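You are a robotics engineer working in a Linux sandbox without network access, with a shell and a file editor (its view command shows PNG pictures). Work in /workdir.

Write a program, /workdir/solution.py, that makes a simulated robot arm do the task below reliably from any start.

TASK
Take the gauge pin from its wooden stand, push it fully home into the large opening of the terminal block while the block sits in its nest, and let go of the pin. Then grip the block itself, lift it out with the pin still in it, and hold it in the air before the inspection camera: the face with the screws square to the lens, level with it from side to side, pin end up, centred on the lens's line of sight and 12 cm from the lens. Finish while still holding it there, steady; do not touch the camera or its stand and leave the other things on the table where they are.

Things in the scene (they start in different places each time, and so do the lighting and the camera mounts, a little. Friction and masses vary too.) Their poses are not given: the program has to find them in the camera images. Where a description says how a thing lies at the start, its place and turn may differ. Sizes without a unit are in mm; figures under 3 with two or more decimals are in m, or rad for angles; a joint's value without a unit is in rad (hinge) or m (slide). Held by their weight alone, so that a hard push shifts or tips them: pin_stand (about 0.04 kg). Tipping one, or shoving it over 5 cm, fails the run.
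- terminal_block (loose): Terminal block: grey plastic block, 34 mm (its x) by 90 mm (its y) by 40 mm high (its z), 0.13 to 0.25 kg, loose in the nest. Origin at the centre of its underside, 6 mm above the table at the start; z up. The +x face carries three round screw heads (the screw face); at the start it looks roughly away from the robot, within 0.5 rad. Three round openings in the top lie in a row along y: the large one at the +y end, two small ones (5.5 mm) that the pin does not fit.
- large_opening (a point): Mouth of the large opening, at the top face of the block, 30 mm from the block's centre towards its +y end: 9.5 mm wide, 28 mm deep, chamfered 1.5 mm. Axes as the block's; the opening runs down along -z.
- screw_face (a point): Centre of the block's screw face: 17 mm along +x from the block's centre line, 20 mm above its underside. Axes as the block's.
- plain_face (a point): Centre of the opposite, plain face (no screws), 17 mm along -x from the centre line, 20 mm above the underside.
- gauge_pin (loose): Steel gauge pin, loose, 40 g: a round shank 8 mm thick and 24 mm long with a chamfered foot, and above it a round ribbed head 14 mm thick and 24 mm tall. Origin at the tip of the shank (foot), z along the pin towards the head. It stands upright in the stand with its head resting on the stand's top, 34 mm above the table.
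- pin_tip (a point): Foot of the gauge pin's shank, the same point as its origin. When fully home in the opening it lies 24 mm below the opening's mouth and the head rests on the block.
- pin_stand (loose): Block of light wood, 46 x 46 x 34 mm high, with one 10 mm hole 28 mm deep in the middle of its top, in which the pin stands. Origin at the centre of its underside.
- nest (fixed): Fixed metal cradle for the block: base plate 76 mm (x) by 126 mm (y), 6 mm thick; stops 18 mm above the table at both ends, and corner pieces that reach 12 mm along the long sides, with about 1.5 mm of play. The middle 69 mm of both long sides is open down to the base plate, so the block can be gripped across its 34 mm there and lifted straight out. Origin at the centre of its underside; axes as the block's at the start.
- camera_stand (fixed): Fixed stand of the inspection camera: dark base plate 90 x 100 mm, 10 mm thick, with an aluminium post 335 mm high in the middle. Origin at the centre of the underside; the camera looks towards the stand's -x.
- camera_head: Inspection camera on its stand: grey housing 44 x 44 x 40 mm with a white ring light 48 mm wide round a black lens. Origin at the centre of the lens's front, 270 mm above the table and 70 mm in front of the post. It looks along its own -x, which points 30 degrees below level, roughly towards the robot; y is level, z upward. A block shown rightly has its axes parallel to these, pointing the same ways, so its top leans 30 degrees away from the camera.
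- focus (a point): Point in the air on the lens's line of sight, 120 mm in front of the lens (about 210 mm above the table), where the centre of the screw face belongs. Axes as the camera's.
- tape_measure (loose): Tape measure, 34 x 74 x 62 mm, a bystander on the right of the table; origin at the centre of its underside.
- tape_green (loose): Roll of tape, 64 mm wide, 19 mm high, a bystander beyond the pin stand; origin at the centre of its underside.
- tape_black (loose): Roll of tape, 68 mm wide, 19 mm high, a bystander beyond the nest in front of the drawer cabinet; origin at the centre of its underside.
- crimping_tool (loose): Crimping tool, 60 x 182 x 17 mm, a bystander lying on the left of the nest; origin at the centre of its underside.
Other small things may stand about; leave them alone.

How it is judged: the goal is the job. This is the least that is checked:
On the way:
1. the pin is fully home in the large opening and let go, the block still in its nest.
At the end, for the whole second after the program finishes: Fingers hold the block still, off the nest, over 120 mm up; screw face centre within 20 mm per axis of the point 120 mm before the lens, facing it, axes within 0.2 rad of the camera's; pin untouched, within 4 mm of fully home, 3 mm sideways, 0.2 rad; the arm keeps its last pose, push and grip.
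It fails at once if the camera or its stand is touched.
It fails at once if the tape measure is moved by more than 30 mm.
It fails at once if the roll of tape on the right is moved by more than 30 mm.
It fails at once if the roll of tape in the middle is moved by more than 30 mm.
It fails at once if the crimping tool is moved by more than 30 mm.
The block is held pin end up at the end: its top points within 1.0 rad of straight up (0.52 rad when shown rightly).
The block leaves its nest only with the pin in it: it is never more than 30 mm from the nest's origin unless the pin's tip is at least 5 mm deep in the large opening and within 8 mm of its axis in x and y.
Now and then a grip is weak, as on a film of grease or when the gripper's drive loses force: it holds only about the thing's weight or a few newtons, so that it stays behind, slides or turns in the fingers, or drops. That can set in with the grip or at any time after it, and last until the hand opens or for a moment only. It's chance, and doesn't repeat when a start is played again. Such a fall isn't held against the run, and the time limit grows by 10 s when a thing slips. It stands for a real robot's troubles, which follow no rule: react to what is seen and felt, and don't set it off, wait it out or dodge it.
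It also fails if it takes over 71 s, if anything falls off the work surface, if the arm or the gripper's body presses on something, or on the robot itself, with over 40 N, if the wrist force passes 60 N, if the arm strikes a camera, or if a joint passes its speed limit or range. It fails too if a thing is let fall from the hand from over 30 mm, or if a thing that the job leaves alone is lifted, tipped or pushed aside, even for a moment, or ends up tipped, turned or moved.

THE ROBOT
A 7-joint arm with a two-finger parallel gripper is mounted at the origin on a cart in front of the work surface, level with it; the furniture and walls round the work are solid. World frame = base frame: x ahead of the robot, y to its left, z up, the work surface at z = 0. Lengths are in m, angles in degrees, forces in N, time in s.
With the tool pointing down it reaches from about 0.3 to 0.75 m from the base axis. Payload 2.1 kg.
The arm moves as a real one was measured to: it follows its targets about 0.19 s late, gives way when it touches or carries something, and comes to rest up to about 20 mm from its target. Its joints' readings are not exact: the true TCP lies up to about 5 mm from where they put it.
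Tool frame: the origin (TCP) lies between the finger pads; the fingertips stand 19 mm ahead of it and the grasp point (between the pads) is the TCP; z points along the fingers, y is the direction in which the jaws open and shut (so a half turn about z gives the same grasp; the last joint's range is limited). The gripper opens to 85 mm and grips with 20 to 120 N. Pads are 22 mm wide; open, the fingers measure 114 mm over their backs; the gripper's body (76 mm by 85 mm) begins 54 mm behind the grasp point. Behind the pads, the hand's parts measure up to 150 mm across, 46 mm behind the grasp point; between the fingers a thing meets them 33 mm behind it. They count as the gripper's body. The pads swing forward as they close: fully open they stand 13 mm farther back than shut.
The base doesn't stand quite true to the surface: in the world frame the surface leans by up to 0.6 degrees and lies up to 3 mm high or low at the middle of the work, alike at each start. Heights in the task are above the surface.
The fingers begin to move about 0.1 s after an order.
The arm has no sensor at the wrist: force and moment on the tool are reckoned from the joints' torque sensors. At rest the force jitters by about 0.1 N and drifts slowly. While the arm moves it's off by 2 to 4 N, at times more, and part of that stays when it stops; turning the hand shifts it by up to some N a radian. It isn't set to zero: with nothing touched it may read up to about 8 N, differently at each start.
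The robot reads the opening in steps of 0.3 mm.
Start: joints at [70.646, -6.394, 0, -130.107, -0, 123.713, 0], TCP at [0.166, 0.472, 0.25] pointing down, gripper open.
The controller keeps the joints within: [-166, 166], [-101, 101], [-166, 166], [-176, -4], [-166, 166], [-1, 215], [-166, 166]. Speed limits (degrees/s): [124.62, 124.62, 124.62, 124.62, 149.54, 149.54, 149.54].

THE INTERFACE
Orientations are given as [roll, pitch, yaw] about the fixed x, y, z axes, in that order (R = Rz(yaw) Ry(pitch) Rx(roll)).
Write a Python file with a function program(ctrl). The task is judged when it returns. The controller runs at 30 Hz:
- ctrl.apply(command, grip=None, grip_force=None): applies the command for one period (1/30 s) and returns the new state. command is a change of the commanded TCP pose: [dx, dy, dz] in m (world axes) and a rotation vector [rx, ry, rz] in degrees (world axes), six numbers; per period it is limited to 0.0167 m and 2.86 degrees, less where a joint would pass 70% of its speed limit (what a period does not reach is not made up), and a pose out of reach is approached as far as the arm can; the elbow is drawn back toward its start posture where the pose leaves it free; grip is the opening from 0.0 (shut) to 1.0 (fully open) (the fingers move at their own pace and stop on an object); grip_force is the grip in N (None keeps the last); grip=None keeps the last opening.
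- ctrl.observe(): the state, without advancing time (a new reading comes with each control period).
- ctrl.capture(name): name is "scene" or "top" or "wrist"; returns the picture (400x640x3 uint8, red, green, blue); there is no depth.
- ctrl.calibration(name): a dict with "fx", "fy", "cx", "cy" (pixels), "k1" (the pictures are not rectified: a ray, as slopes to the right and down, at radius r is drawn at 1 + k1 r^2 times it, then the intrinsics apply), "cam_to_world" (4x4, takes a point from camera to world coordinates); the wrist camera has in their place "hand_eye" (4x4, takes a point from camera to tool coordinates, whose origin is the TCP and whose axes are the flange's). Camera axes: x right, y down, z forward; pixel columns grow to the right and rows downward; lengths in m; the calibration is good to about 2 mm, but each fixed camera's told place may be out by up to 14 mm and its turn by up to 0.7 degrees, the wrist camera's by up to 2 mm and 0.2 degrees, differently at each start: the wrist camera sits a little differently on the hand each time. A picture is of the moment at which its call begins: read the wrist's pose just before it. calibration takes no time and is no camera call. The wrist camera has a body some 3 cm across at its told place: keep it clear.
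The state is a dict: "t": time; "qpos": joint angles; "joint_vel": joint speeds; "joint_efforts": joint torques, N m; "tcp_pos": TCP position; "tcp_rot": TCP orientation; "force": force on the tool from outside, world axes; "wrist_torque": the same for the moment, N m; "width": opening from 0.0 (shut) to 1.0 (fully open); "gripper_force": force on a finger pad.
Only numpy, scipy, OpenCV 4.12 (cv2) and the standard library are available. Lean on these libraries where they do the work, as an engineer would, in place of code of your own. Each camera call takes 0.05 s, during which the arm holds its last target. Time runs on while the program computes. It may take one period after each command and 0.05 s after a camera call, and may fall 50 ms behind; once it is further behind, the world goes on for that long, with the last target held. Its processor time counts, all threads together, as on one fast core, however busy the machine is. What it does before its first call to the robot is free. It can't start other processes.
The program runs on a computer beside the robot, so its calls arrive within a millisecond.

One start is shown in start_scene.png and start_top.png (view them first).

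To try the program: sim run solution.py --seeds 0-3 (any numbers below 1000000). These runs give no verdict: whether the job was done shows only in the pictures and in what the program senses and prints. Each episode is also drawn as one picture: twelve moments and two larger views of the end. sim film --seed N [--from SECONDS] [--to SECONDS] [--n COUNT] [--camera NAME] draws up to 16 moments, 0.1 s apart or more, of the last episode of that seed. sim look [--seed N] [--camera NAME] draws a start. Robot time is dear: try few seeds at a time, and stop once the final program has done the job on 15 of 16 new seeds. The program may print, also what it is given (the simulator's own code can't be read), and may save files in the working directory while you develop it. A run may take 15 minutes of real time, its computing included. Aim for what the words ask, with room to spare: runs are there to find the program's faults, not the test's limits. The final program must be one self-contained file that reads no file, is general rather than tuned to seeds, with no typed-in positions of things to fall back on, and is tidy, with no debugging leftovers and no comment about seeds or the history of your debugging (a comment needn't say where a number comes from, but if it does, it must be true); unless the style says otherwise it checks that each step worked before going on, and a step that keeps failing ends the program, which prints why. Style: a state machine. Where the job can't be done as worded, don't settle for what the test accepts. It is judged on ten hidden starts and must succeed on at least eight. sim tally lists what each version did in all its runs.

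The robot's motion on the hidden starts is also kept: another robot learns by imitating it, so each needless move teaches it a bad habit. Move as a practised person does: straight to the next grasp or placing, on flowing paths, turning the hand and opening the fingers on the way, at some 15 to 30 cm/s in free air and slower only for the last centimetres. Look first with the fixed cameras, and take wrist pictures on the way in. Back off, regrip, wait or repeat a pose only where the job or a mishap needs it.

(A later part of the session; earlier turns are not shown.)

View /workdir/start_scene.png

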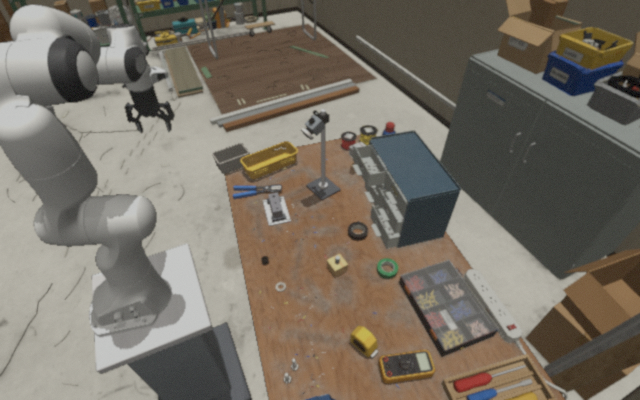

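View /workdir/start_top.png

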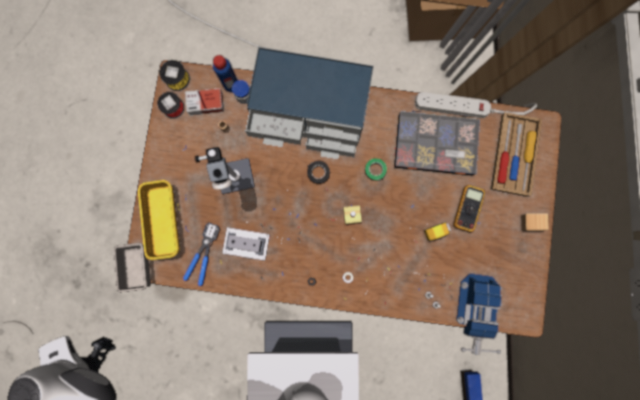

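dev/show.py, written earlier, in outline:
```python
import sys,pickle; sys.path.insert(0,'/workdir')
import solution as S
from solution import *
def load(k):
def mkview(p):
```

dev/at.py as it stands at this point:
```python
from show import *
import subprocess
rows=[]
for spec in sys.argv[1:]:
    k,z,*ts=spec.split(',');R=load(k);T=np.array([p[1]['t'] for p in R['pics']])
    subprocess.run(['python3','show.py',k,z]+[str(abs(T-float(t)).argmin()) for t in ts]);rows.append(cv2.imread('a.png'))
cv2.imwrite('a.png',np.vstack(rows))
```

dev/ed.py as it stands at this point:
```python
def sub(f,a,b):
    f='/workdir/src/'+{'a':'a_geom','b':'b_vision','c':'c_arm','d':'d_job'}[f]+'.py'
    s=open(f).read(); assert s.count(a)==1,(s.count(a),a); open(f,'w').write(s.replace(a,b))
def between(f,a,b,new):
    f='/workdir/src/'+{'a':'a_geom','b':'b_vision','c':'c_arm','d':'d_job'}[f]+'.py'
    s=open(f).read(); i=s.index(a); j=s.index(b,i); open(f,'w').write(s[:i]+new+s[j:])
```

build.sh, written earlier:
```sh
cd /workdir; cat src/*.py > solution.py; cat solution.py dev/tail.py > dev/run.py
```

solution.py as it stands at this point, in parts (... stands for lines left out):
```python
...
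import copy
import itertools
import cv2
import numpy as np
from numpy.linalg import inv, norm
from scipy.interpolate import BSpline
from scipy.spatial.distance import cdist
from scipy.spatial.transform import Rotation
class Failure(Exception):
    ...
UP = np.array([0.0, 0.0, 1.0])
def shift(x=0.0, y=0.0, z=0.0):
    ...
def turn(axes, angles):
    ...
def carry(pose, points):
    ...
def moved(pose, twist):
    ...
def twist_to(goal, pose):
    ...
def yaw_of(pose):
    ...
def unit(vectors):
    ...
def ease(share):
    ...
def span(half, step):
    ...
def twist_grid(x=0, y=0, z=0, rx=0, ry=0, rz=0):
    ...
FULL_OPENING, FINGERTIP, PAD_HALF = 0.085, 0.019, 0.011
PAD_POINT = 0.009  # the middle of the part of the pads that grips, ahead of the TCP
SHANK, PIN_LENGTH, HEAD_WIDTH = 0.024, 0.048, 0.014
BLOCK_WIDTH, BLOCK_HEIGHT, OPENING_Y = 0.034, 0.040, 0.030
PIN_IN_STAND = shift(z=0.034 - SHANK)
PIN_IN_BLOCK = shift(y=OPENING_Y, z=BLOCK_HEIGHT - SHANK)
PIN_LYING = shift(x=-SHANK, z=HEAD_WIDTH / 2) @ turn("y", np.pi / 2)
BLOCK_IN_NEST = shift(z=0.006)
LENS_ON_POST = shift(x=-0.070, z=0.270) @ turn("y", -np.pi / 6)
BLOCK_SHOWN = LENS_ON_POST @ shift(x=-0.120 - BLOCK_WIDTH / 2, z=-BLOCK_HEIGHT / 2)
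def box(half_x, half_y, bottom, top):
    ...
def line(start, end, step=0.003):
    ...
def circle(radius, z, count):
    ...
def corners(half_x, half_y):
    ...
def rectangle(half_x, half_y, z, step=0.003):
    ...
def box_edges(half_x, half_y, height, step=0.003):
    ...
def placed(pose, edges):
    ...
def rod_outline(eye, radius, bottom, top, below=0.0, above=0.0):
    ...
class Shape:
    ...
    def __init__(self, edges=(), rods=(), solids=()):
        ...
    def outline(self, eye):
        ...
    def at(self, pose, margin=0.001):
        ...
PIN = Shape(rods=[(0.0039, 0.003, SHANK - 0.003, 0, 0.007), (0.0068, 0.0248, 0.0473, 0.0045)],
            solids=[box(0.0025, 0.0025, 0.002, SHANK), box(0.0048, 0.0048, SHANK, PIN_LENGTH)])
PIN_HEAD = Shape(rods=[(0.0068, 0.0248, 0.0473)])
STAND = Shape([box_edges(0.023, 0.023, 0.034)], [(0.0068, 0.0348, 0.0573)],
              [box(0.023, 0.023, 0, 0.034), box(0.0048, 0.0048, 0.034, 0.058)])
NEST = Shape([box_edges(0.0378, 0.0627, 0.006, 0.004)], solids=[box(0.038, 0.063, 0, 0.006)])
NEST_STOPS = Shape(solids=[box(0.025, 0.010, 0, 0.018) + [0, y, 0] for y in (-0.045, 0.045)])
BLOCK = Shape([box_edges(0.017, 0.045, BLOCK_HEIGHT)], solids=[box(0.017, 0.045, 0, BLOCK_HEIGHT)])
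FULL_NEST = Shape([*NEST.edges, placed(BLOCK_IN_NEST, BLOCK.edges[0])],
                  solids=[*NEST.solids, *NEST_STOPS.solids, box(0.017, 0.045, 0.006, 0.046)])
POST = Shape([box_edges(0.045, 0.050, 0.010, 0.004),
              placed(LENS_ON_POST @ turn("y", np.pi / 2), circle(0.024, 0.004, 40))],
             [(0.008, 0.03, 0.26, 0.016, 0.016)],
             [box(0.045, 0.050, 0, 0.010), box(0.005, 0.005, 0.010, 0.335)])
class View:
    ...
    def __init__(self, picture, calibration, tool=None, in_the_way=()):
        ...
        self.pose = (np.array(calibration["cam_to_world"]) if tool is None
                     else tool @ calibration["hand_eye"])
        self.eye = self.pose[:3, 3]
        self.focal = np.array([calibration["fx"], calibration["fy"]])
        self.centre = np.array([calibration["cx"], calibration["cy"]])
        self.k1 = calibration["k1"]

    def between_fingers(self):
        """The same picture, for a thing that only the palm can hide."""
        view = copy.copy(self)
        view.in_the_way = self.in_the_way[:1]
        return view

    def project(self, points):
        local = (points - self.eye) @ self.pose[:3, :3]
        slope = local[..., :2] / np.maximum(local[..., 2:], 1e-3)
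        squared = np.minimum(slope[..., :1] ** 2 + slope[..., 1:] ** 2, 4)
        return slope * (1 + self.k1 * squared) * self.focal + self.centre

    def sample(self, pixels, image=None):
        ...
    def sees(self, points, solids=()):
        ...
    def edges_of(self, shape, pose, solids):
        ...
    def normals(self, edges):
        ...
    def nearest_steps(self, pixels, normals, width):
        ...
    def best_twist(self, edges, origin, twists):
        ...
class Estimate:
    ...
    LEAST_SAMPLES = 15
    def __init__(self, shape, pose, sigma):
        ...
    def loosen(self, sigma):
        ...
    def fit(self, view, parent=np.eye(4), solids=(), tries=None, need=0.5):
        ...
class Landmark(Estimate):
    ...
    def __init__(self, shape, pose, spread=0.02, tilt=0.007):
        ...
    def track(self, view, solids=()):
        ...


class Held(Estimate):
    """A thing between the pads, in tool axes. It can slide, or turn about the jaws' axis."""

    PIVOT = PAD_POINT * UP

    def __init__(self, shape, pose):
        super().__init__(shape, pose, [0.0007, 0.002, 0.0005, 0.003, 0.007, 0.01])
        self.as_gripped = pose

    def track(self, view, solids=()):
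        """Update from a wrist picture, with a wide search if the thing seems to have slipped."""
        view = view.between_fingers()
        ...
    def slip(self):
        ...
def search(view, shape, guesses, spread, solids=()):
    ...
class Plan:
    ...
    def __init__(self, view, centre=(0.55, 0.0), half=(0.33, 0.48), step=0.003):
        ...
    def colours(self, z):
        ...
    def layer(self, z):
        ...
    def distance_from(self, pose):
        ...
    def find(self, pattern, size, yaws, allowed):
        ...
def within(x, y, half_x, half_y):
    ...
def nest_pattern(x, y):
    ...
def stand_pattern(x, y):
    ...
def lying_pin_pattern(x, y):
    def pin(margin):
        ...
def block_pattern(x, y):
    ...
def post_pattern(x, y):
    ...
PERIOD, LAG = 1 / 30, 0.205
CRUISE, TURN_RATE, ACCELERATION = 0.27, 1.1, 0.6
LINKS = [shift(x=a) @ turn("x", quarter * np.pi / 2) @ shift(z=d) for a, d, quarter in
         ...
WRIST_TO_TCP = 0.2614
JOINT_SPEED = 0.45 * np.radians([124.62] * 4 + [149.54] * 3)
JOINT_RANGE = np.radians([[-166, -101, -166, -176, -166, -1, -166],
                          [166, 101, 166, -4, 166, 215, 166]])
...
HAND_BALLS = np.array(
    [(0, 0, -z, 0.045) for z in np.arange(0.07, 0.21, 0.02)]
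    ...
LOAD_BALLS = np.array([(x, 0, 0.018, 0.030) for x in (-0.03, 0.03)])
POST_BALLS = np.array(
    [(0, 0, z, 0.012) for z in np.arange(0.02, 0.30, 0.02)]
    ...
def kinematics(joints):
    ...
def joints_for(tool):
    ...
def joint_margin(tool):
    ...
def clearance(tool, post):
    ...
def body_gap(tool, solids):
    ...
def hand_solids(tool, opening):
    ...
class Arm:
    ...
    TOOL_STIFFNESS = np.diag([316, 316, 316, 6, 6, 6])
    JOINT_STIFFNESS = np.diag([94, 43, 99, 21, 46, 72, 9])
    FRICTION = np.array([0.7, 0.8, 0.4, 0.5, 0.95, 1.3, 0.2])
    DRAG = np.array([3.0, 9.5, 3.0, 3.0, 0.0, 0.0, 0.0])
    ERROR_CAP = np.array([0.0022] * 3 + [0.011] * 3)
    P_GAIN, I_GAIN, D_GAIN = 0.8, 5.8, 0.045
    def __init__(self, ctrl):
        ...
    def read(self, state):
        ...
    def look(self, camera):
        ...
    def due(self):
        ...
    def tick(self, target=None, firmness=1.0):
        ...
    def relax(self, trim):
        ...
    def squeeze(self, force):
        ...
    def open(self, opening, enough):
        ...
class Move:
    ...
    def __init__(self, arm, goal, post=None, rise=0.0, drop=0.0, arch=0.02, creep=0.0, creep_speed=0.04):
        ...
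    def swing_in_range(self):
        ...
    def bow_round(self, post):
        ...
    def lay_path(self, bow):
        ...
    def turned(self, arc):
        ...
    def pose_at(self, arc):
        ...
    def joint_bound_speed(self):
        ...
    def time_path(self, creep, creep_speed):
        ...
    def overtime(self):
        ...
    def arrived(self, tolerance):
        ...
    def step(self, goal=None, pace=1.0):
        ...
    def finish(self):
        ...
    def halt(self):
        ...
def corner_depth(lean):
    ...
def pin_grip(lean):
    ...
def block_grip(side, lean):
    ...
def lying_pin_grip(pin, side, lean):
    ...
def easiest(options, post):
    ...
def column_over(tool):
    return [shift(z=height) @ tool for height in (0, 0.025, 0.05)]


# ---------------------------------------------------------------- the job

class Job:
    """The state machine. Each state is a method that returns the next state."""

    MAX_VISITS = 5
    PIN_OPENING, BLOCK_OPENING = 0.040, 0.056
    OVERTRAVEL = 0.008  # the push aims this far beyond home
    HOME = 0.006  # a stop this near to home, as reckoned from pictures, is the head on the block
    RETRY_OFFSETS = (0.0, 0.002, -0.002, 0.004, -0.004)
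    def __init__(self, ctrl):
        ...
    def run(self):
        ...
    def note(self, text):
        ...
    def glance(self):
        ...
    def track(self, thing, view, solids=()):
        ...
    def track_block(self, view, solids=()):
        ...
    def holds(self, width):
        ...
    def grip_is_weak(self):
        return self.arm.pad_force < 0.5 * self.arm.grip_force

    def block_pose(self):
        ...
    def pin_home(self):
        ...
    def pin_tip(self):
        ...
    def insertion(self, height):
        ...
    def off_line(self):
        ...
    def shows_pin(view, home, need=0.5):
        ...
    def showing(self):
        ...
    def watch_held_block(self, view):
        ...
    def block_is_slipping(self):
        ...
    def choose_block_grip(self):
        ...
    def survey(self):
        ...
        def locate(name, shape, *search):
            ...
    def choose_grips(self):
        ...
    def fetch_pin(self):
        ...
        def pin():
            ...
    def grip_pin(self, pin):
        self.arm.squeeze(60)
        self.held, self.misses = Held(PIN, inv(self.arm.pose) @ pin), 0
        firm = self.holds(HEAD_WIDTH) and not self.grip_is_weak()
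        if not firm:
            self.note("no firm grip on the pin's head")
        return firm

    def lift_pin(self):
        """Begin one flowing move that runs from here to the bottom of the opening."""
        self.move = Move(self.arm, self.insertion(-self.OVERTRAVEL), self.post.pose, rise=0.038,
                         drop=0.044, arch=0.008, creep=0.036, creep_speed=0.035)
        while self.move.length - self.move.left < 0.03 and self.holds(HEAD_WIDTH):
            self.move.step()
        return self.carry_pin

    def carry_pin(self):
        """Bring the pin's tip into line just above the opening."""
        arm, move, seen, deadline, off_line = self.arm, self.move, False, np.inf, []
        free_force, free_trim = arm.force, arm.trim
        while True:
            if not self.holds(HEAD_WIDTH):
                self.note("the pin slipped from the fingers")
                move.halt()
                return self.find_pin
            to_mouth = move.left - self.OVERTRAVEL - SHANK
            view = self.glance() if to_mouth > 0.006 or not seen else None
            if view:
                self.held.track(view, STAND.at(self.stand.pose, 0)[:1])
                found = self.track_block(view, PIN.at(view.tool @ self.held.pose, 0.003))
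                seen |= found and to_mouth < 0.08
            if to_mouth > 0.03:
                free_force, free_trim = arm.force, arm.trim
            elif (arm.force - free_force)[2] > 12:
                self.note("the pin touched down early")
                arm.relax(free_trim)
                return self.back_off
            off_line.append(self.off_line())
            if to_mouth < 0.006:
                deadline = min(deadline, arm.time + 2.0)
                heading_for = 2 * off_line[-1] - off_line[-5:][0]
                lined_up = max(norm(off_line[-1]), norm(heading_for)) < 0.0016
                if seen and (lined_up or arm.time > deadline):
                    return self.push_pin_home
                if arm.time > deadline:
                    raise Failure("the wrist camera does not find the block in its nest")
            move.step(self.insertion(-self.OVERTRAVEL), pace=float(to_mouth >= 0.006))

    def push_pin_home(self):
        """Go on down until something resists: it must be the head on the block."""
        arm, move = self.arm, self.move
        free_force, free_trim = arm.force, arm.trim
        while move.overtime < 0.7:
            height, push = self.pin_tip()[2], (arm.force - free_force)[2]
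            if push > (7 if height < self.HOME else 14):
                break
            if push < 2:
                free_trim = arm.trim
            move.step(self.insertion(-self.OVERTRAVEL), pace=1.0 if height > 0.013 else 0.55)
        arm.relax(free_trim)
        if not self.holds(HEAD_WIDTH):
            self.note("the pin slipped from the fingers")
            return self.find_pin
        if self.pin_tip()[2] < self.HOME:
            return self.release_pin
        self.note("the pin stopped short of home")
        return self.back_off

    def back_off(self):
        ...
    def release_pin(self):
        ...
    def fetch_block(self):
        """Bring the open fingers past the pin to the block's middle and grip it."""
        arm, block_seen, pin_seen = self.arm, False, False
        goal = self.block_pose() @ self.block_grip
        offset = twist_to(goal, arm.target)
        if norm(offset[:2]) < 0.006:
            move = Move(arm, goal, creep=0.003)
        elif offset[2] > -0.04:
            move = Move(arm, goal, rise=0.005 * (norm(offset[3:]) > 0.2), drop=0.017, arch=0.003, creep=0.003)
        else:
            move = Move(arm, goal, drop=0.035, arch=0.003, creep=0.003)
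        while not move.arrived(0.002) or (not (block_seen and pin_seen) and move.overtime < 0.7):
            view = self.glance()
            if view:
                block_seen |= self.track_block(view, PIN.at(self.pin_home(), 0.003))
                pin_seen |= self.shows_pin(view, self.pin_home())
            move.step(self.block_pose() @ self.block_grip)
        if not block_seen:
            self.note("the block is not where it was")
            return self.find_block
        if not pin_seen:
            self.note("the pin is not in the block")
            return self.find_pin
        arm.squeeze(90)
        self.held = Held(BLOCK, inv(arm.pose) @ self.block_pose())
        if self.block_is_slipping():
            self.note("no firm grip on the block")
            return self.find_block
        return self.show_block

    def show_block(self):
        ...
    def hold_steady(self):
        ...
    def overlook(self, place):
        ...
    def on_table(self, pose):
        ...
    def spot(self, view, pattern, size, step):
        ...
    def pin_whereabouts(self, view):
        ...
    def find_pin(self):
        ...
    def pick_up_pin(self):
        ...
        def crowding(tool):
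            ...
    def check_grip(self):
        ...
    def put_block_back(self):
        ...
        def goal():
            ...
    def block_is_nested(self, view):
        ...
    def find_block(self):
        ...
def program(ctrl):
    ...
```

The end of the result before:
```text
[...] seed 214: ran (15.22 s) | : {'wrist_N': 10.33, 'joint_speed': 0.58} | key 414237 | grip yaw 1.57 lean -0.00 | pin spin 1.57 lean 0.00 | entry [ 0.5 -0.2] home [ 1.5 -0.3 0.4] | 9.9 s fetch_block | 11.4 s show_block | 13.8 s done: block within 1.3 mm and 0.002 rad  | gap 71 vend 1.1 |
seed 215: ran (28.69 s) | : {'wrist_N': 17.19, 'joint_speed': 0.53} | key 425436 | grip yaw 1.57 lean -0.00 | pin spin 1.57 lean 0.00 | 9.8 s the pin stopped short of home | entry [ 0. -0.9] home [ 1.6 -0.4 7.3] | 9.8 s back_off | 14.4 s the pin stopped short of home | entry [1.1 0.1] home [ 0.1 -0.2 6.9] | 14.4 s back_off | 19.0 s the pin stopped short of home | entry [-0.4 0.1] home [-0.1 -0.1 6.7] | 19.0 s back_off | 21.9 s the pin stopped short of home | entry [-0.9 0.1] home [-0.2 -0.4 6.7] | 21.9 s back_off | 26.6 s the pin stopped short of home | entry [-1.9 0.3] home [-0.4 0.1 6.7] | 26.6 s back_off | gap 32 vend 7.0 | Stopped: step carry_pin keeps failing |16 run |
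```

```bash
cd /workdir/dev; for k in 440819 425436 419460 408376 396089; do echo == $k; python3 show.py $k | awk '$2>3.5 && $2<10.2' | grep -v -e BLOCK -e "PIN .*-- T" -e HEAD | cut -c1-100; done; python3 - <<'E'
from show import *
import glob,re
for key in re.findall(r'key (\d+)',open('out.txt').read()):
    T=load(key)['ticks'];w=[(round(k['t'],2),round(k['pf']),round(k['w']*1e3,1)) for k in T if 0<k['pf']<40]
    if len(w)>3: print(key,w[:3],w[-3:],len(w))
E
python3 at.py 440819,2.5,5.3,8,10.2 425436,2.5,4.9,6.8,8.3 419460,2.5,5.3,7.3,8.8 408376,2.5,4.9,6.5,7.8
```

View /workdir/dev/a.png

```text
== 440819
11 3.56 FULL_NEST 0.95 ok T [591.7 158.3   4.3  -0.2  -0.4   3.7] [0.8 0.5 1. ]
12 3.88 FULL_NEST 0.85 ok T [590.8 158.7   2.5  -0.   -0.3   3.8] [0.7 0.3 1. ]
13 4.19 STAND  0.79 ok T [ 399.2 -264.4    0.5   -0.1    0.1   41.1] [0.4 1.7 2.6]
14 4.51 STAND  0.91 ok T [ 397.2 -263.4    2.1   -0.2    0.2   41.3] [0.2 0.7 1.2]
15 4.83 STAND  0.88 ok T [ 395.2 -263.4    1.5   -0.4    0.3   41.4] [0.2 0.3 0.9]
16 5.14 STAND  0.87 ok T [ 394.7 -263.     1.    -0.4    0.5   41.4] [0.2 0.2 0.7]
17 5.46 STAND  0.91 ok T [ 394.9 -262.4    1.1   -0.4    0.5   41.4] [0.1 0.2 0.5]
18 5.78 STAND  0.89 ok T [ 394.9 -262.2    1.2   -0.4    0.5   41.5] [0.1 0.2 0.5]
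19 6.83 PIN    0.63 ok T [  5.7   0.2  48.2 179.8   8.6   0.2] [0.4 0.2 0.5]
20 7.14 PIN    0.55 --   [  5.7   0.2  48.2 179.8   8.6   0.2] [0.4 0.2 0.5]
21 7.46 PIN    0.48 --   [  5.7   0.2  48.2 179.8   8.6   0.2] [0.4 0.2 0.6]
21 7.46 PIN    0.68 ok T [ -2.6   0.2  46.  179.8  -1.5   0.2] [0.7 0.1 1.5]
22 7.78 PIN    0.44 --   [ -2.6   0.2  46.  179.8  -1.5   0.2] [0.7 0.2 1.5]
22 7.78 PIN    0.71 ok T [ 14.9   0.3  37.3 179.9  26.8   0.2] [0.8 0.2 1.4]
23 8.09 PIN    0.76 ok   [ 14.7   0.3  37.2 179.9  26.7   0.2] [0.6 0.2 1.1]
24 8.41 PIN    0.59 --   [ 14.7   0.3  37.2 179.9  26.7   0.2] [0.7 0.2 1.1]
24 8.41 FULL_NEST 0.68 ok T [590.8 156.7  -1.2  -0.1  -0.4   3.5] [0.3 0.4 0.7]
25 8.72 PIN    0.76 ok   [ 14.8   0.2  37.1 180.   26.8   0.1] [0.6 0.2 1. ]
25 8.72 FULL_NEST 0.78 ok T [592.  157.7  -3.3  -0.   -0.4   3.6] [0.2 0.3 0.5]
26 9.04 PIN    0.61 ok   [ 14.8   0.2  37.1 180.   26.8   0.1] [0.5 0.2 0.9]
26 9.04 FULL_NEST 0.85 ok T [593.5 156.9  -2.9  -0.1  -0.4   3.6] [0.1 0.2 0.5]
27 9.36 PIN    0.73 ok   [ 14.9   0.2  37.1 180.   26.9   0. ] [0.5 0.2 0.8]
27 9.36 FULL_NEST 0.82 ok T [594.6 156.5  -1.1  -0.3  -0.4   3.4] [0.1 0.2 0.6]
28 9.68 PIN    0.67 ok   [ 14.9   0.2  37.2 180.   27.   -0. ] [0.4 0.2 0.8]
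== 425436
11 3.56 STAND  0.93 ok T [ 585.8 -148.     2.6    0.1   -0.2  -24.7] [0.3 0.3 1. ]
11 3.56 FULL_NEST 0.89 ok T [574.9  40.3  -3.   -0.4  -0.7  21.2] [0.1 0.5 0.8]
12 3.88 STAND  0.84 ok T [ 584.6 -149.4    1.6   -0.1   -0.1  -24.6] [0.2 0.3 0.8]
13 4.19 STAND  0.80 ok T [ 584.2 -149.2    1.1   -0.2   -0.1  -24.6] [0.2 0.3 0.6]
14 4.51 STAND  0.84 ok T [ 584.2 -148.3    0.4   -0.3   -0.   -24.6] [0.2 0.2 0.5]
15 4.83 STAND  0.82 ok T [ 584.2 -148.2    0.4   -0.3   -0.   -24.6] [0.2 0.2 0.4]
16 5.74 PIN    0.66 ok T [  -0.5   -0.9   46.2 -179.8   -0.1    0.2] [0.4 0.2 0.5]
17 6.06 PIN    0.53 --   [  -0.5   -0.9   46.2 -179.8   -0.1    0.2] [0.4 0.2 0.5]
17 6.06 PIN    0.68 ok T [ -21.4   -1.2   39.4 -180.   -31.1    0.5] [0.4 0.2 0.8]
18 6.38 PIN    0.41 --   [ -21.4   -1.2   39.4 -180.   -31.1    0.5] [0.4 0.2 0.8]
18 6.38 PIN    0.62 ok T [  -2.5   -1.    41.1 -179.8    1.9    0.5] [0.6 0.1 1.1]
19 6.69 PIN    0.70 ok   [  -2.6   -0.9   40.8 -179.9    2.     0.5] [0.5 0.1 1. ]
19 6.69 FULL_NEST 0.64 ok T [574.6  38.   -2.2  -0.5  -0.6  21.1] [0.2 0.8 0.8]
20 7.01 PIN    0.65 ok   [  -2.6   -0.9   40.5 -180.     2.2    0.5] [0.4 0.1 0.9]
20 7.01 FULL_NEST 0.84 ok T [576.9  39.7  -2.   -0.3  -0.6  21.1] [0.1 0.3 0.7]
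21 7.33 PIN    0.62 ok   [  -2.8   -0.9   40.4 -180.     2.2    0.5] [0.4 0.1 0.8]
21 7.33 FULL_NEST 0.92 ok T [577.4  40.4  -1.7  -0.3  -0.5  21.2] [0.1 0.2 0.6]
22 7.64 PIN    0.63 ok   [ -2.9  -0.9  40.3 180.    2.1   0.5] [0.3 0.1 0.7]
22 7.64 FULL_NEST 0.94 ok T [578.5  40.1  -1.   -0.4  -0.6  21.3] [0.1 0.1 0.5]
== 419460
11 3.54 FULL_NEST 0.69 ok T [599.5  28.7   1.   -0.3  -0.6   9.1] [0.8 0.5 1.5]
12 3.86 STAND  0.77 ok T [ 573.1 -269.1    1.1   -0.1   -0.1  -41.5] [0.8 1.4 2.3]
12 3.86 FULL_NEST 0.73 ok T [597.5  26.    0.4  -0.1  -0.8   8.9] [0.3 0.2 0.6]
13 4.17 STAND  0.71 ok T [ 571.1 -269.2    2.8   -0.1   -0.3  -41.4] [0.3 0.6 1.2]
13 4.17 FULL_NEST 0.69 ok T [596.1  25.9  -3.    0.   -0.3   8.9] [0.4 0.4 1. ]
14 4.49 STAND  0.96 ok T [ 569.5 -269.2    0.9   -0.3   -0.5  -40.9] [0.2 0.2 0.8]
15 4.81 STAND  0.94 ok T [ 569.5 -268.1    0.2   -0.3   -0.6  -40.7] [0.2 0.2 0.6]
16 5.12 STAND  0.94 ok T [ 569.8 -268.     0.2   -0.3   -0.6  -40.6] [0.2 0.2 0.5]
17 5.44 STAND  0.95 ok T [ 569.8 -267.7    0.1   -0.4   -0.7  -40.6] [0.1 0.2 0.4]
18 6.26 PIN    0.73 ok T [-12.9  -0.6  43.5 179.9 -17.    0. ] [1.7 0.2 1.2]
23 7.84 PIN    0.65 ok T [  3.9  -0.4  43.3 179.9   8.5   0.1] [0.6 0.2 1. ]
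23 7.84 FULL_NEST 0.89 ok T [598.8  33.3  -0.2   0.   -0.2   9.4] [0.2 0.2 0.4]
24 8.16 FULL_NEST 0.87 ok T [599.8  32.7  -0.7   0.1  -0.2   9.2] [0.1 0.1 0.4]
25 8.47 PIN    0.60 ok T [  4.3  -0.1  43.3 179.8   8.9   0.2] [0.5 0.1 1. ]
25 8.47 FULL_NEST 0.89 ok T [600.4  30.8  -1.3   0.1  -0.2   9.1] [0.1 0.1 0.6]
26 8.79 PIN    0.58 --   [  4.3  -0.1  43.3 179.8   8.9   0.2] [0.5 0.2 1. ]
26 8.79 FULL_NEST 0.91 ok T [600.5  29.8  -1.6   0.   -0.2   9.1] [0.1 0.1 0.6]
== 408376
11 3.56 STAND  0.90 ok T [ 431.1 -179.6    3.2   -0.5   -0.    18.5] [0.2 0.2 0.9]
12 3.88 STAND  0.93 ok T [ 429.6 -179.3    1.5   -0.4    0.1   18.6] [0.2 0.2 0.7]
13 4.19 STAND  0.89 ok T [ 429.4 -178.6    1.3   -0.4    0.2   18.6] [0.2 0.2 0.5]
14 4.51 STAND  0.90 ok T [ 429.3 -178.1    1.3   -0.4    0.2   18.7] [0.1 0.2 0.4]
15 5.53 PIN    0.90 ok T [  -0.1    0.3   47.6 -179.8   -0.5    0.1] [0.4 0.2 0.5]
16 5.84 PIN    0.89 ok   [  -0.2    0.4   47.7 -179.9   -0.5    0.1] [0.3 0.1 0.5]
17 6.16 PIN    0.89 ok   [  -0.3    0.4   47.8 -179.9   -0.6    0.1] [0.3 0.1 0.5]
18 6.47 PIN    0.86 ok   [  -0.3    0.4   47.8 -179.9   -0.7    0.1] [0.3 0.1 0.5]
18 6.47 FULL_NEST 0.82 ok T [478.   16.5   0.    0.1  -0.7 -27.1] [0.2 0.3 0.7]
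19 6.79 PIN    0.86 ok   [  -0.3    0.4   47.9 -179.9   -0.7    0.1] [0.3 0.1 0.5]
19 6.79 FULL_NEST 0.94 ok T [479.2  15.9   0.9  -0.   -0.7 -27. ] [0.1 0.1 0.6]
20 7.11 PIN    0.89 ok   [  -0.3    0.4   48.  -179.9   -0.7    0.1] [0.2 0.1 0.5]
20 7.11 FULL_NEST 0.88 ok T [479.6  16.2   0.9  -0.2  -0.7 -26.9] [0.1 0.1 0.4]
21 9.26 FULL_NEST 0.84 ok T [479.2  17.2   0.7  -0.3  -0.6 -26.8] [0.1 0.1 0.4]
22 9.57 FULL_NEST 0.80 ok T [479.2  17.2   0.7  -0.3  -0.5 -26.8] [0.1 0.1 0.3]
23 9.89 FULL_NEST 0.90 ok T [478.8  17.4   0.9  -0.2  -0.5 -26.9] [0.1 0.1 0.3]
== 396089
11 3.54 STAND  0.85 ok T [ 568.6 -205.3    2.8   -0.2   -0.     2.5] [0.3 0.2 0.9]
11 3.54 FULL_NEST 0.93 ok T [529.1 -73.8  -0.7  -0.5  -0.5   5.2] [0.1 0.2 0.6]
12 3.86 STAND  0.83 ok T [ 566.9 -206.5    1.7   -0.2   -0.     2.6] [0.2 0.2 0.9]
13 4.17 STAND  0.89 ok T [ 566.3 -206.6    0.8   -0.3   -0.     2.5] [0.2 0.3 0.7]
14 4.49 STAND  0.89 ok T [ 566.4 -205.8    0.6   -0.3    0.     2.5] [0.2 0.3 0.5]
15 4.81 STAND  0.85 ok T [ 566.3 -205.3    0.6   -0.3    0.1    2.5] [0.2 0.3 0.4]
16 5.79 PIN    0.85 ok T [   1.1    1.    46.5 -179.9   -0.3    0.2] [0.4 0.2 0.5]
17 6.11 PIN    0.82 ok   [   1.     1.1   46.5 -179.9   -0.3    0.2] [0.3 0.1 0.5]
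18 6.42 PIN    0.86 ok   [   1.1    1.    46.5 -179.9   -0.3    0.2] [0.3 0.1 0.5]
19 6.74 PIN    0.85 ok   [   1.     1.1   46.4 -179.9   -0.4    0.2] [0.3 0.1 0.5]
19 6.74 FULL_NEST 0.94 ok T [529.8 -73.2  -0.3  -0.6  -0.6   5.2] [0.1 0.2 0.6]
20 7.06 PIN    0.76 ok   [   1.     1.1   46.5 -179.9   -0.5    0.2] [0.3 0.1 0.5]
20 7.06 FULL_NEST 0.91 ok T [530.4 -72.6  -0.   -0.7  -0.6   5.2] [0.1 0.1 0.5]
21 9.04 FULL_NEST 0.82 ok T [530.1 -71.2  -0.4  -0.8  -0.5   5.3] [0.1 0.1 0.3]
22 9.36 FULL_NEST 0.85 ok T [530.2 -71.4  -0.2  -0.8  -0.5   5.2] [0.1 0.1 0.3]
23 9.68 FULL_NEST 0.91 ok T [529.6 -71.3  -0.3  -0.7  -0.5   5.3] [0.1 0.1 0.3]
24 9.99 FULL_NEST 0.91 ok T [529.6 -71.   -0.3  -0.7  -0.4   5.2] [0.1 0.1 0.3]
400751 [(11.03, 38, 33.3), (11.32, 39, 33.3), (11.35, 19, 33.6)] [(11.38, 15, 33.6), (11.42, 14, 33.6), (11.45, 14, 33.6)] 6
396089 [(5.62, 19, 12.9), (5.66, 11, 13.5), (5.69, 10, 13.5)] [(8.94, 0, 17.1), (10.41, 1, 37.7), (10.44, 37, 33.3)] 95
408376 [(5.09, 39, 12.3), (5.36, 33, 12.3), (5.39, 27, 12.6)] [(9.12, 20, 13.2), (9.16, 0, 16.8), (10.69, 35, 33.3)] 108
419460 [(5.79, 0, 16.8), (11.99, 34, 33.3), (12.28, 31, 33.3)] [(12.54, 12, 33.6), (13.12, 0, 34.2), (14.26, 37, 33.3)] 13
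```

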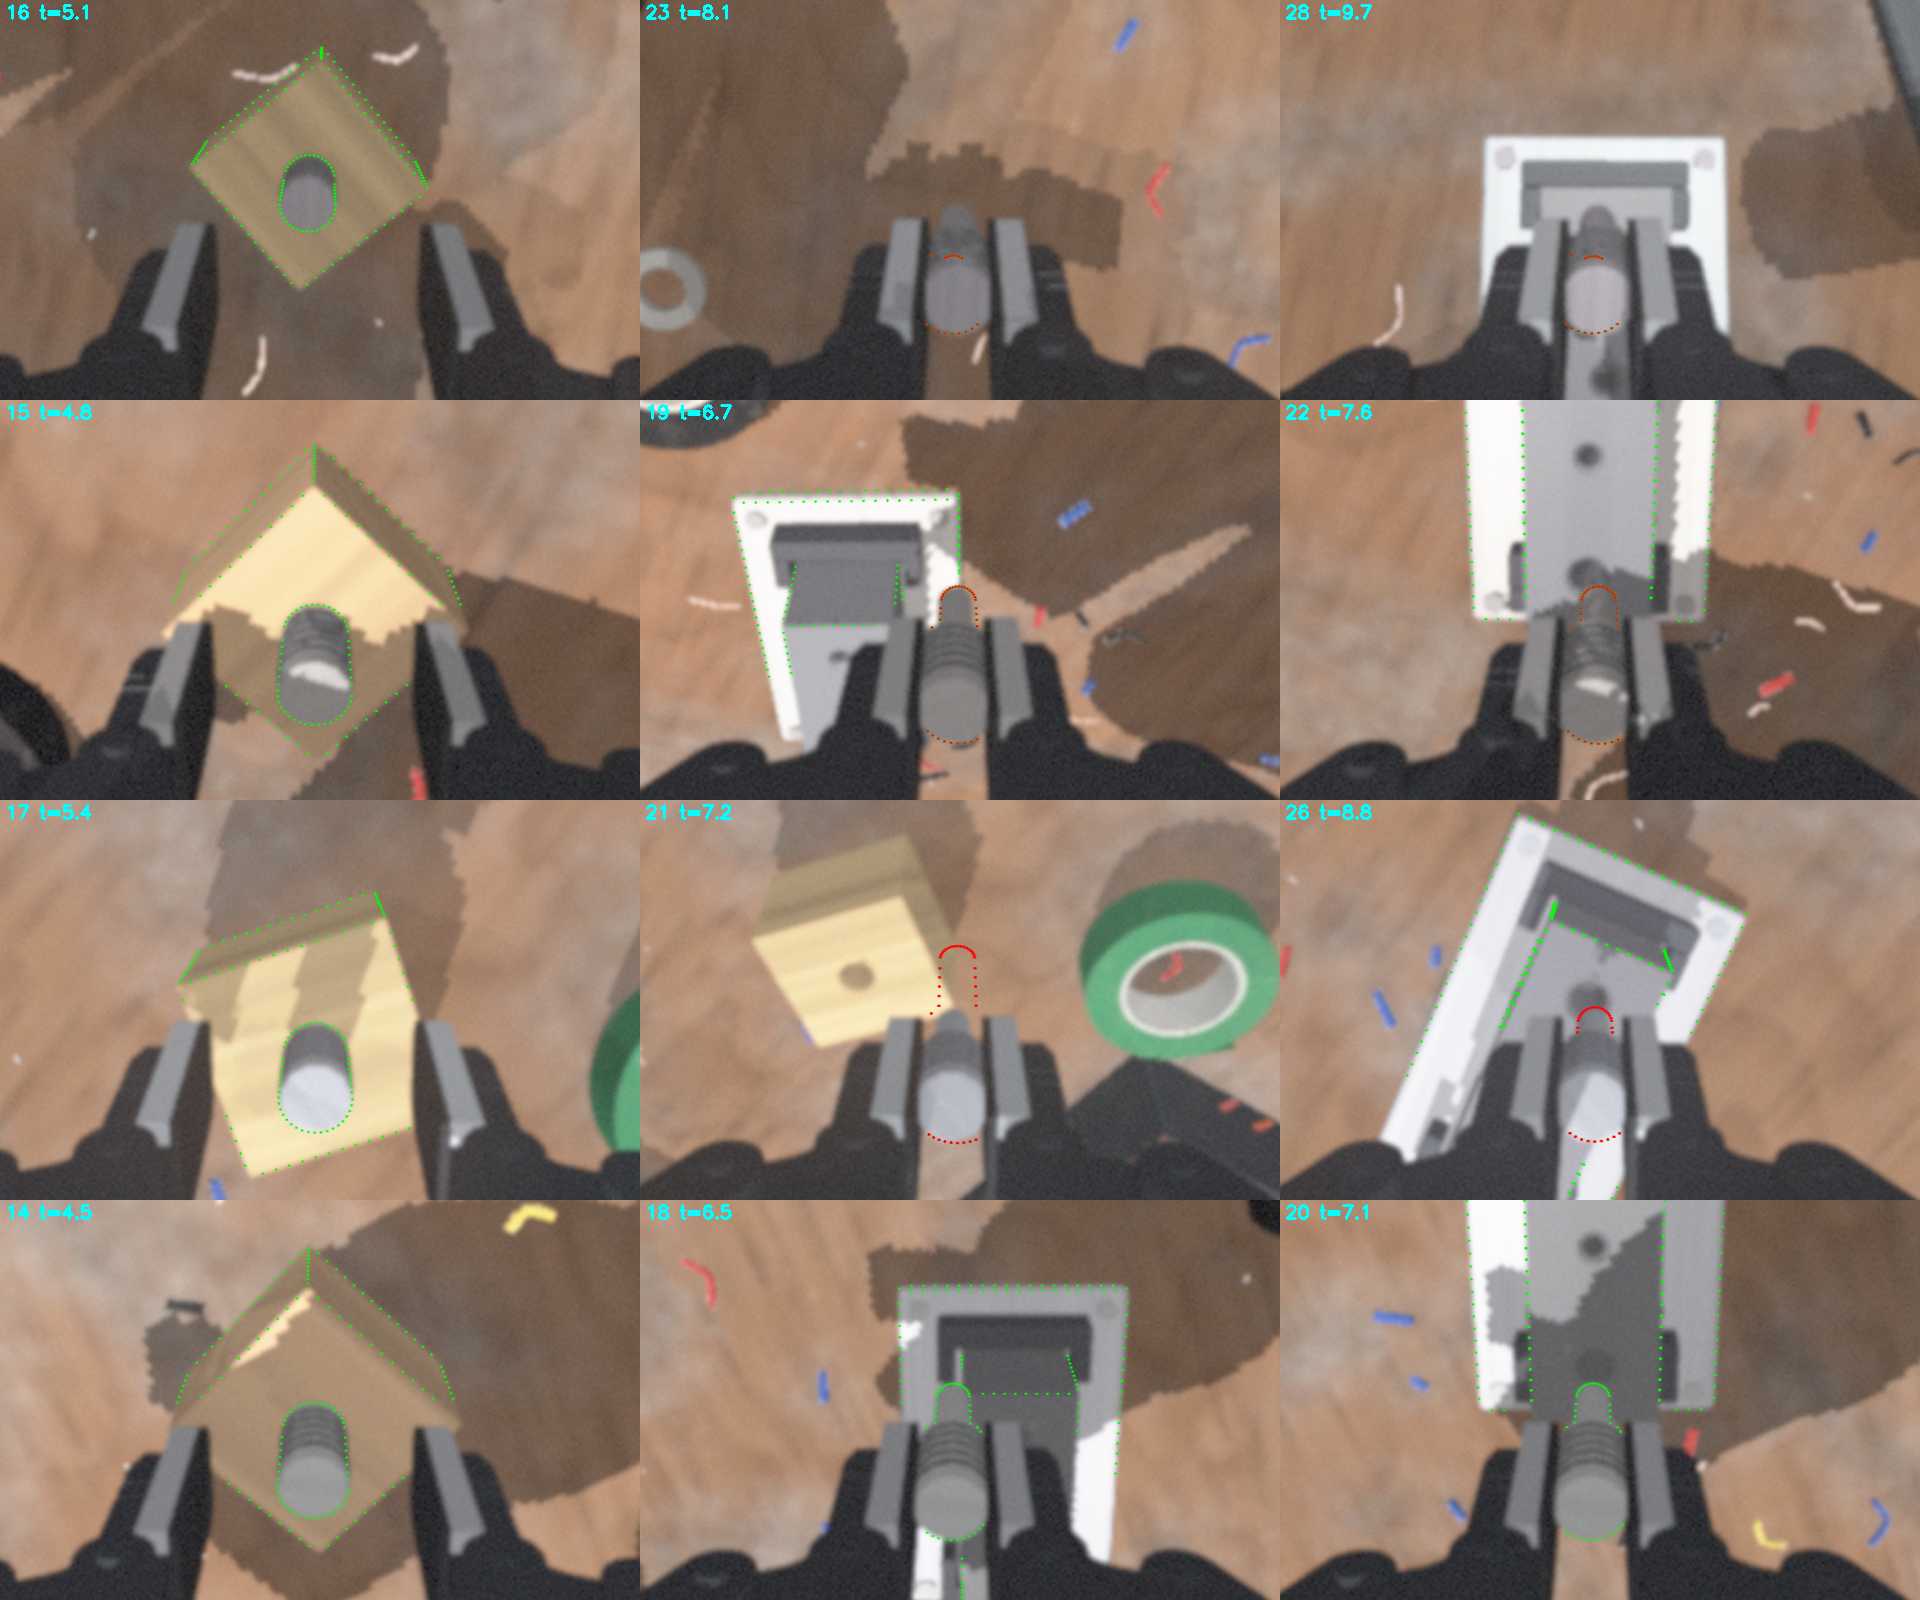

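```bash
cd /workdir/dev; python3 - <<'E'
from ed import *
between('b',"    def between_fingers","    def project",'''    def with_hand_shifted(self, y):
        """The same picture, with the hand's parts moved along the jaws to where they appear."""
        view = copy.copy(self)
        view.in_the_way = [(pose @ shift(y=y), bounds) for pose, bounds in self.in_the_way]
        return view

''')
between('b',"        self.as_gripped = pose\n","    def slip",'''        self.as_gripped, self.felt_weak, self.doubts = pose, False, 0

    def track(self, view, solids=()):
        """Update from a wrist picture; True if the thing was found in it.

        A slip is looked for only after the grip has felt weak or the fit has failed twice.
        """
        view = view.with_hand_shifted(self.pose[1, 3])
        self.loosen([0.0001, 0.0001, 0.0002, 0, 0.002, 0.001])
        sideways = None if self.sightings else twist_grid(y=span(0.004, 0.0005))
        support = self.fit(view, view.tool, solids, sideways, need=0.65)
        if support is None:
            return False
        self.doubts = self.doubts + 1 if support < 0.5 else 0
        if (self.felt_weak and support < 0.8) or self.doubts >= 2:
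            slipped = self.fit_slipped(view, solids, max(0.65 if self.felt_weak else 0.8, support + 0.15))
            if slipped.sightings:
                self.pose, self.covariance = slipped.pose, slipped.covariance
                return True
        return support >= 0.65

    def fit_slipped(self, view, solids, need):
        """Fit afresh, letting the thing slide down and swing from where it was gripped."""
        start = shift(y=self.pose[1, 3] - self.as_gripped[1, 3]) @ self.as_gripped
        lever, downward = start[:3, 3] - self.PIVOT, unit(-view.tool[2, :3] * [1, 0, 1])
        tries = twist_grid(z=np.arange(-0.002, 0.021, 0.001), ry=span(self.swing, 0.025))
        tries[:, :3] = tries[:, 2:3] * downward + Rotation.from_rotvec(tries[:, 3:]).apply(lever) - lever
        slipped = Estimate(self.shape, start, [0.0007, 0.002, 0.0007, 0.003, 0, 0.01])
        for way in (0.01 * np.r_[downward, 0, 0, 0], self.swing / 3 * np.r_[np.cross([0, 1, 0], lever), 0, 1, 0]):
            slipped.covariance += np.outer(way, way)
        slipped.fit(view, view.tool, solids, tries, need)
        return slipped

''')
sub('b','''    def __init__(self, shape, pose):
        super().__init__(shape, pose, [0.0007, 0.002''','''    def __init__(self, shape, pose, swing):
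        """`swing` is how far the thing's weight could turn it in a weak grip."""
        super().__init__(shape, pose, [0.0007, 0.002''')
sub('b',"self.as_gripped, self.felt_weak, self.doubts = pose, False, 0","self.as_gripped, self.swing, self.felt_weak, self.doubts = pose, swing, False, 0")
sub('d',"        self.held, self.misses = Held(PIN, inv(self.arm.pose) @ pin), 0","        self.held = Held(PIN, inv(self.arm.pose) @ pin, swing=0.075 if pin[2, 2] > 0.9 else 0.6)\n        self.misses = 0")
sub('d',"Held(BLOCK, inv(arm.pose) @ self.block_pose())","Held(BLOCK, inv(arm.pose) @ self.block_pose(), swing=0.5)")
sub('d','''        return self.arm.pad_force < 0.5 * self.arm.grip_force
''','''        """Whether the pads have lost force. The held thing's tracker is told of it."""
        weak = self.arm.pad_force < 0.5 * self.arm.grip_force
        self.held.felt_weak |= weak
        return weak

    def pin_is_gone(self):
        return self.grip_is_weak() and not self.holds(HEAD_WIDTH) or self.arm.opening < 0.004
''')
sub('d',"return self.grip_is_weak() and not self.holds(HEAD_WIDTH) or","return (self.grip_is_weak() and not self.holds(HEAD_WIDTH)) or")
sub('d',"< 0.03 and self.holds(HEAD_WIDTH):","< 0.055 and not self.pin_is_gone():")
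sub('d','''            if not self.holds(HEAD_WIDTH):
                self.note("the pin slipped from the fingers")
                move''','''            if self.pin_is_gone():
                self.note("the pin slipped from the fingers")
                move''')
sub('d',"        if not self.holds(HEAD_WIDTH):\n","        if self.pin_is_gone():\n")
sub('d',"HOME = 0.006 ","HOME = 0.010 ")
E
sh build.sh; cat > replay2.py <<'E'
from show import *
import glob
for key in sys.argv[1:] or [f[4:-4] for f in glob.glob('rec/*.pkl') if '_' not in f]:
    R=load(key);P=R['pics']
    for nm,sw in (('PIN',.075),('BLOCK',.5)):
        F=[f for f in R['fits'] if f['name']==nm and f['parent'][2,2]<0 and f['p0'][2,2]<0]
        if not F: continue
        out=[]
        for weak in (0,1):
            h=Held(getattr(S,nm),F[0]['p0'],sw);h.felt_weak=weak;o=[];last=F[0]['pic']-1;mx=np.zeros(2)
            fit=h.fit
            def ff(*a,**k): r=fit(*a,**k);o.append('-' if r is None else '%d'%(r*100));return r
            h.fit=ff
            for f in F:
                if f['pic']==last: continue
                if f['pic']>last+1 or len(o)>10: break
                last=f['pic'];h.track(mkview(P[last]),f['solids']);mx=np.maximum(mx,h.slip())
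            out.append((' '.join(o),mx*[1e3,57.3]))
        print(key,nm.ljust(5),out[0][1],out[1][1],out[0][0])
E
python3 replay2.py | sort -k2,2 -s
```

```text
409814 BLOCK [0.9 0.2] [0.9 0.2] 84 85 92 16
414237 BLOCK [1.  0.1] [1.  0.1] 68 70 83 92 97 88 78 79 77
434397 BLOCK [1.2 0.5] [1.2 0.5] 91 88 91 93 100 96 93 96 93 94
408111 BLOCK [1.2 0.5] [1.2 0.5] 95 98 98 100 96 98 85 94 96 97 97
437985 BLOCK [0.9 0.2] [0.9 0.2] 93 82
402518 BLOCK [0.4 0.8] [0.4 0.8] 96 96 97 88 95 100 91 100 97 95
415391 BLOCK [11.6  0.3] [11.1  0.5] 93 41 31 86
425454 BLOCK [1.8 0.5] [1.8 0.5] 81 83 89 89 94 95 94 100 88 83 81
423367 BLOCK [1.4 0.2] [1.4 0.2] 70 71 88 96 97 100 90 89 89 84 80
396089 BLOCK [0.5 0.7] [0.5 0.7] 74 88 93 96 100 98 94 86 90 84 82
407574 BLOCK [3.  0.4] [3.  0.4] 66 75 100 92 97 86 96 97 96
408376 BLOCK [0.9 0.5] [0.9 0.5] 91 93 92 93 98 100 93 97 96 96
413899 BLOCK [1.2 0.4] [1.1 1.9] 97 97 61 88 100 97 100 100 100
411121 BLOCK [0.4 0.2] [0.4 0.2] 86 95 93 88 13 17
423694 BLOCK [0.8 0.1] [0.8 0.1] 81 90 92 96 98 96 98 96 97 97 97
419460 BLOCK [12.7  1. ] [9.5 0.7] 85 46 38 27
429554 BLOCK [0.8 0. ] [0.8 0. ] 77 79 83 88 96 94 96 92 96 96
407689 BLOCK [2.  0.1] [2.  0.1] 90 85 97 98 100 94 94 98
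414758 BLOCK [1.9 0.1] [1.9 0.1] 84 88 82 97 96 84 92 92 94
425069 BLOCK [1.9 1.1] [1.9 1.1] 92 88 80 86 97 100 100 100
404071 BLOCK [0.9 0.8] [0.9 0.8] 85 95 98 82 81 86 79 80 80 80
430251 BLOCK [1.8 0.3] [1.8 0.3] 89 96 94 97 98 100 100 100 100 97 98
440414 BLOCK [0.9 0.4] [0.9 0.4] 88 90 88 93 93 96 100 98 98 98
405484 BLOCK [1.  0.2] [1.  0.2] 90 87 100 94 97 93 94 89 91 90 89
420286 BLOCK [1.5 0.3] [1.5 0.3] 83 90 92 93 96 100 93 94 94 89 93
400751 BLOCK [1.1 0.5] [1.5 0.3] 77 56 68 79 79 96 100 100 97 82 83
425390 BLOCK [0.7 1. ] [0.7 1. ] 97 90 95 100 97 95 100 95 96 98 98
413797 BLOCK [1.7 0.1] [1.7 0.1] 83 70 97 98 98 98 100 100 100 98 95
407845 BLOCK [1.3 0.4] [1.3 0.4] 85 89 96 87 96 96 93 94 93
409814 PIN   [0.6 0.3] [0.6 0.3] - 94 91 88 58
414237 PIN   [0.1 0.3] [0.1 0.3] - 100 97 97 94 91 97
434397 PIN   [0.7 0.1] [0.7 0.1] - 94 97 52 66 52
408111 PIN   [1.3 0.5] [1.3 0.5] - 97 91 65 88 88
437985 PIN   [0.9 0.1] [0.9 0.1] - - 100 85 91 91
402518 PIN   [0.9 0.3] [0.9 0.3] - 97 97 100 100 100 88 55
415391 PIN   [1.  0.4] [0.9 2.1] - 81 87 77 84 76
425454 PIN   [0.7 0.5] [0.7 0.5] - 97 97 97 97 88 86 88
423367 PIN   [1.2 0.3] [2.  2.4] - 94 94 97 47 70
396089 PIN   [1.  0.4] [1.  0.4] 93 92 87 89 79
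407574 PIN   [1.3 0.7] [1.3 0.7] - - 97 97 97 73 82
434052 PIN   [0.9 0.2] [0.9 0.2] 92 97 97 92
408376 PIN   [0.4 0.1] [0.4 0.1] - 92 92 86 86 86
413899 PIN   [0.6 0.3] [0.6 0.3] - - 97 94 97 91 72
411121 PIN   [0.2 0.3] [0.2 0.3] - 97 88 100 85 100 94
423694 PIN   [0. 0.] [7.7 0.2] 34 30
419460 PIN   [0.4 0.2] [0.4 0.2] - 96 96 96 93 87 96 96 83
429554 PIN   [0.4 0.3] [0.4 0.3] - 97 91 91 91 100 88
407689 PIN   [1.  0.4] [1.  0.4] - - 94 97 100 97 100 94 88
414758 PIN   [0.6 0.2] [0.6 0.2] - - 100 93 93 93 96 96 90 81
425069 PIN   [0.4 0.3] [0.4 0.3] - - 92 100 91 92 97 100 100
404071 PIN   [1.1 0.4] [1.5 1. ] - 72 94 76 76 82
430251 PIN   [0.2 0.3] [0.2 0.3] - 97 94 94 97 91 65
425436 PIN   [0.4 0.1] [0.4 0.1] - 85 94 97 64 73 70 64 55 73 70
440414 PIN   [1.2 0.2] [1.2 0.2] - 97 100
405484 PIN   [0.2 0.1] [0.2 0.1] - 100 94 94 94 76 91
420286 PIN   [0.8 0.4] [0.8 0.4] - 91 91 100 30 52
440819 PIN   [0.2 0.2] [0.2 0.2] - 100 96 90 93 90 96 100 100 96 90
400751 PIN   [0.3 0.2] [0.3 0.2] - 97 97 82 100 79
425390 PIN   [0.5 0.4] [0.5 0.4] 93 92 100 97 100 97 97 95
413797 PIN   [0.2 0.1] [0.2 0.1] - 94 94 97 100 82
407845 PIN   [1.  0.2] [1.  0.2] - 97 94 97 91 73
```

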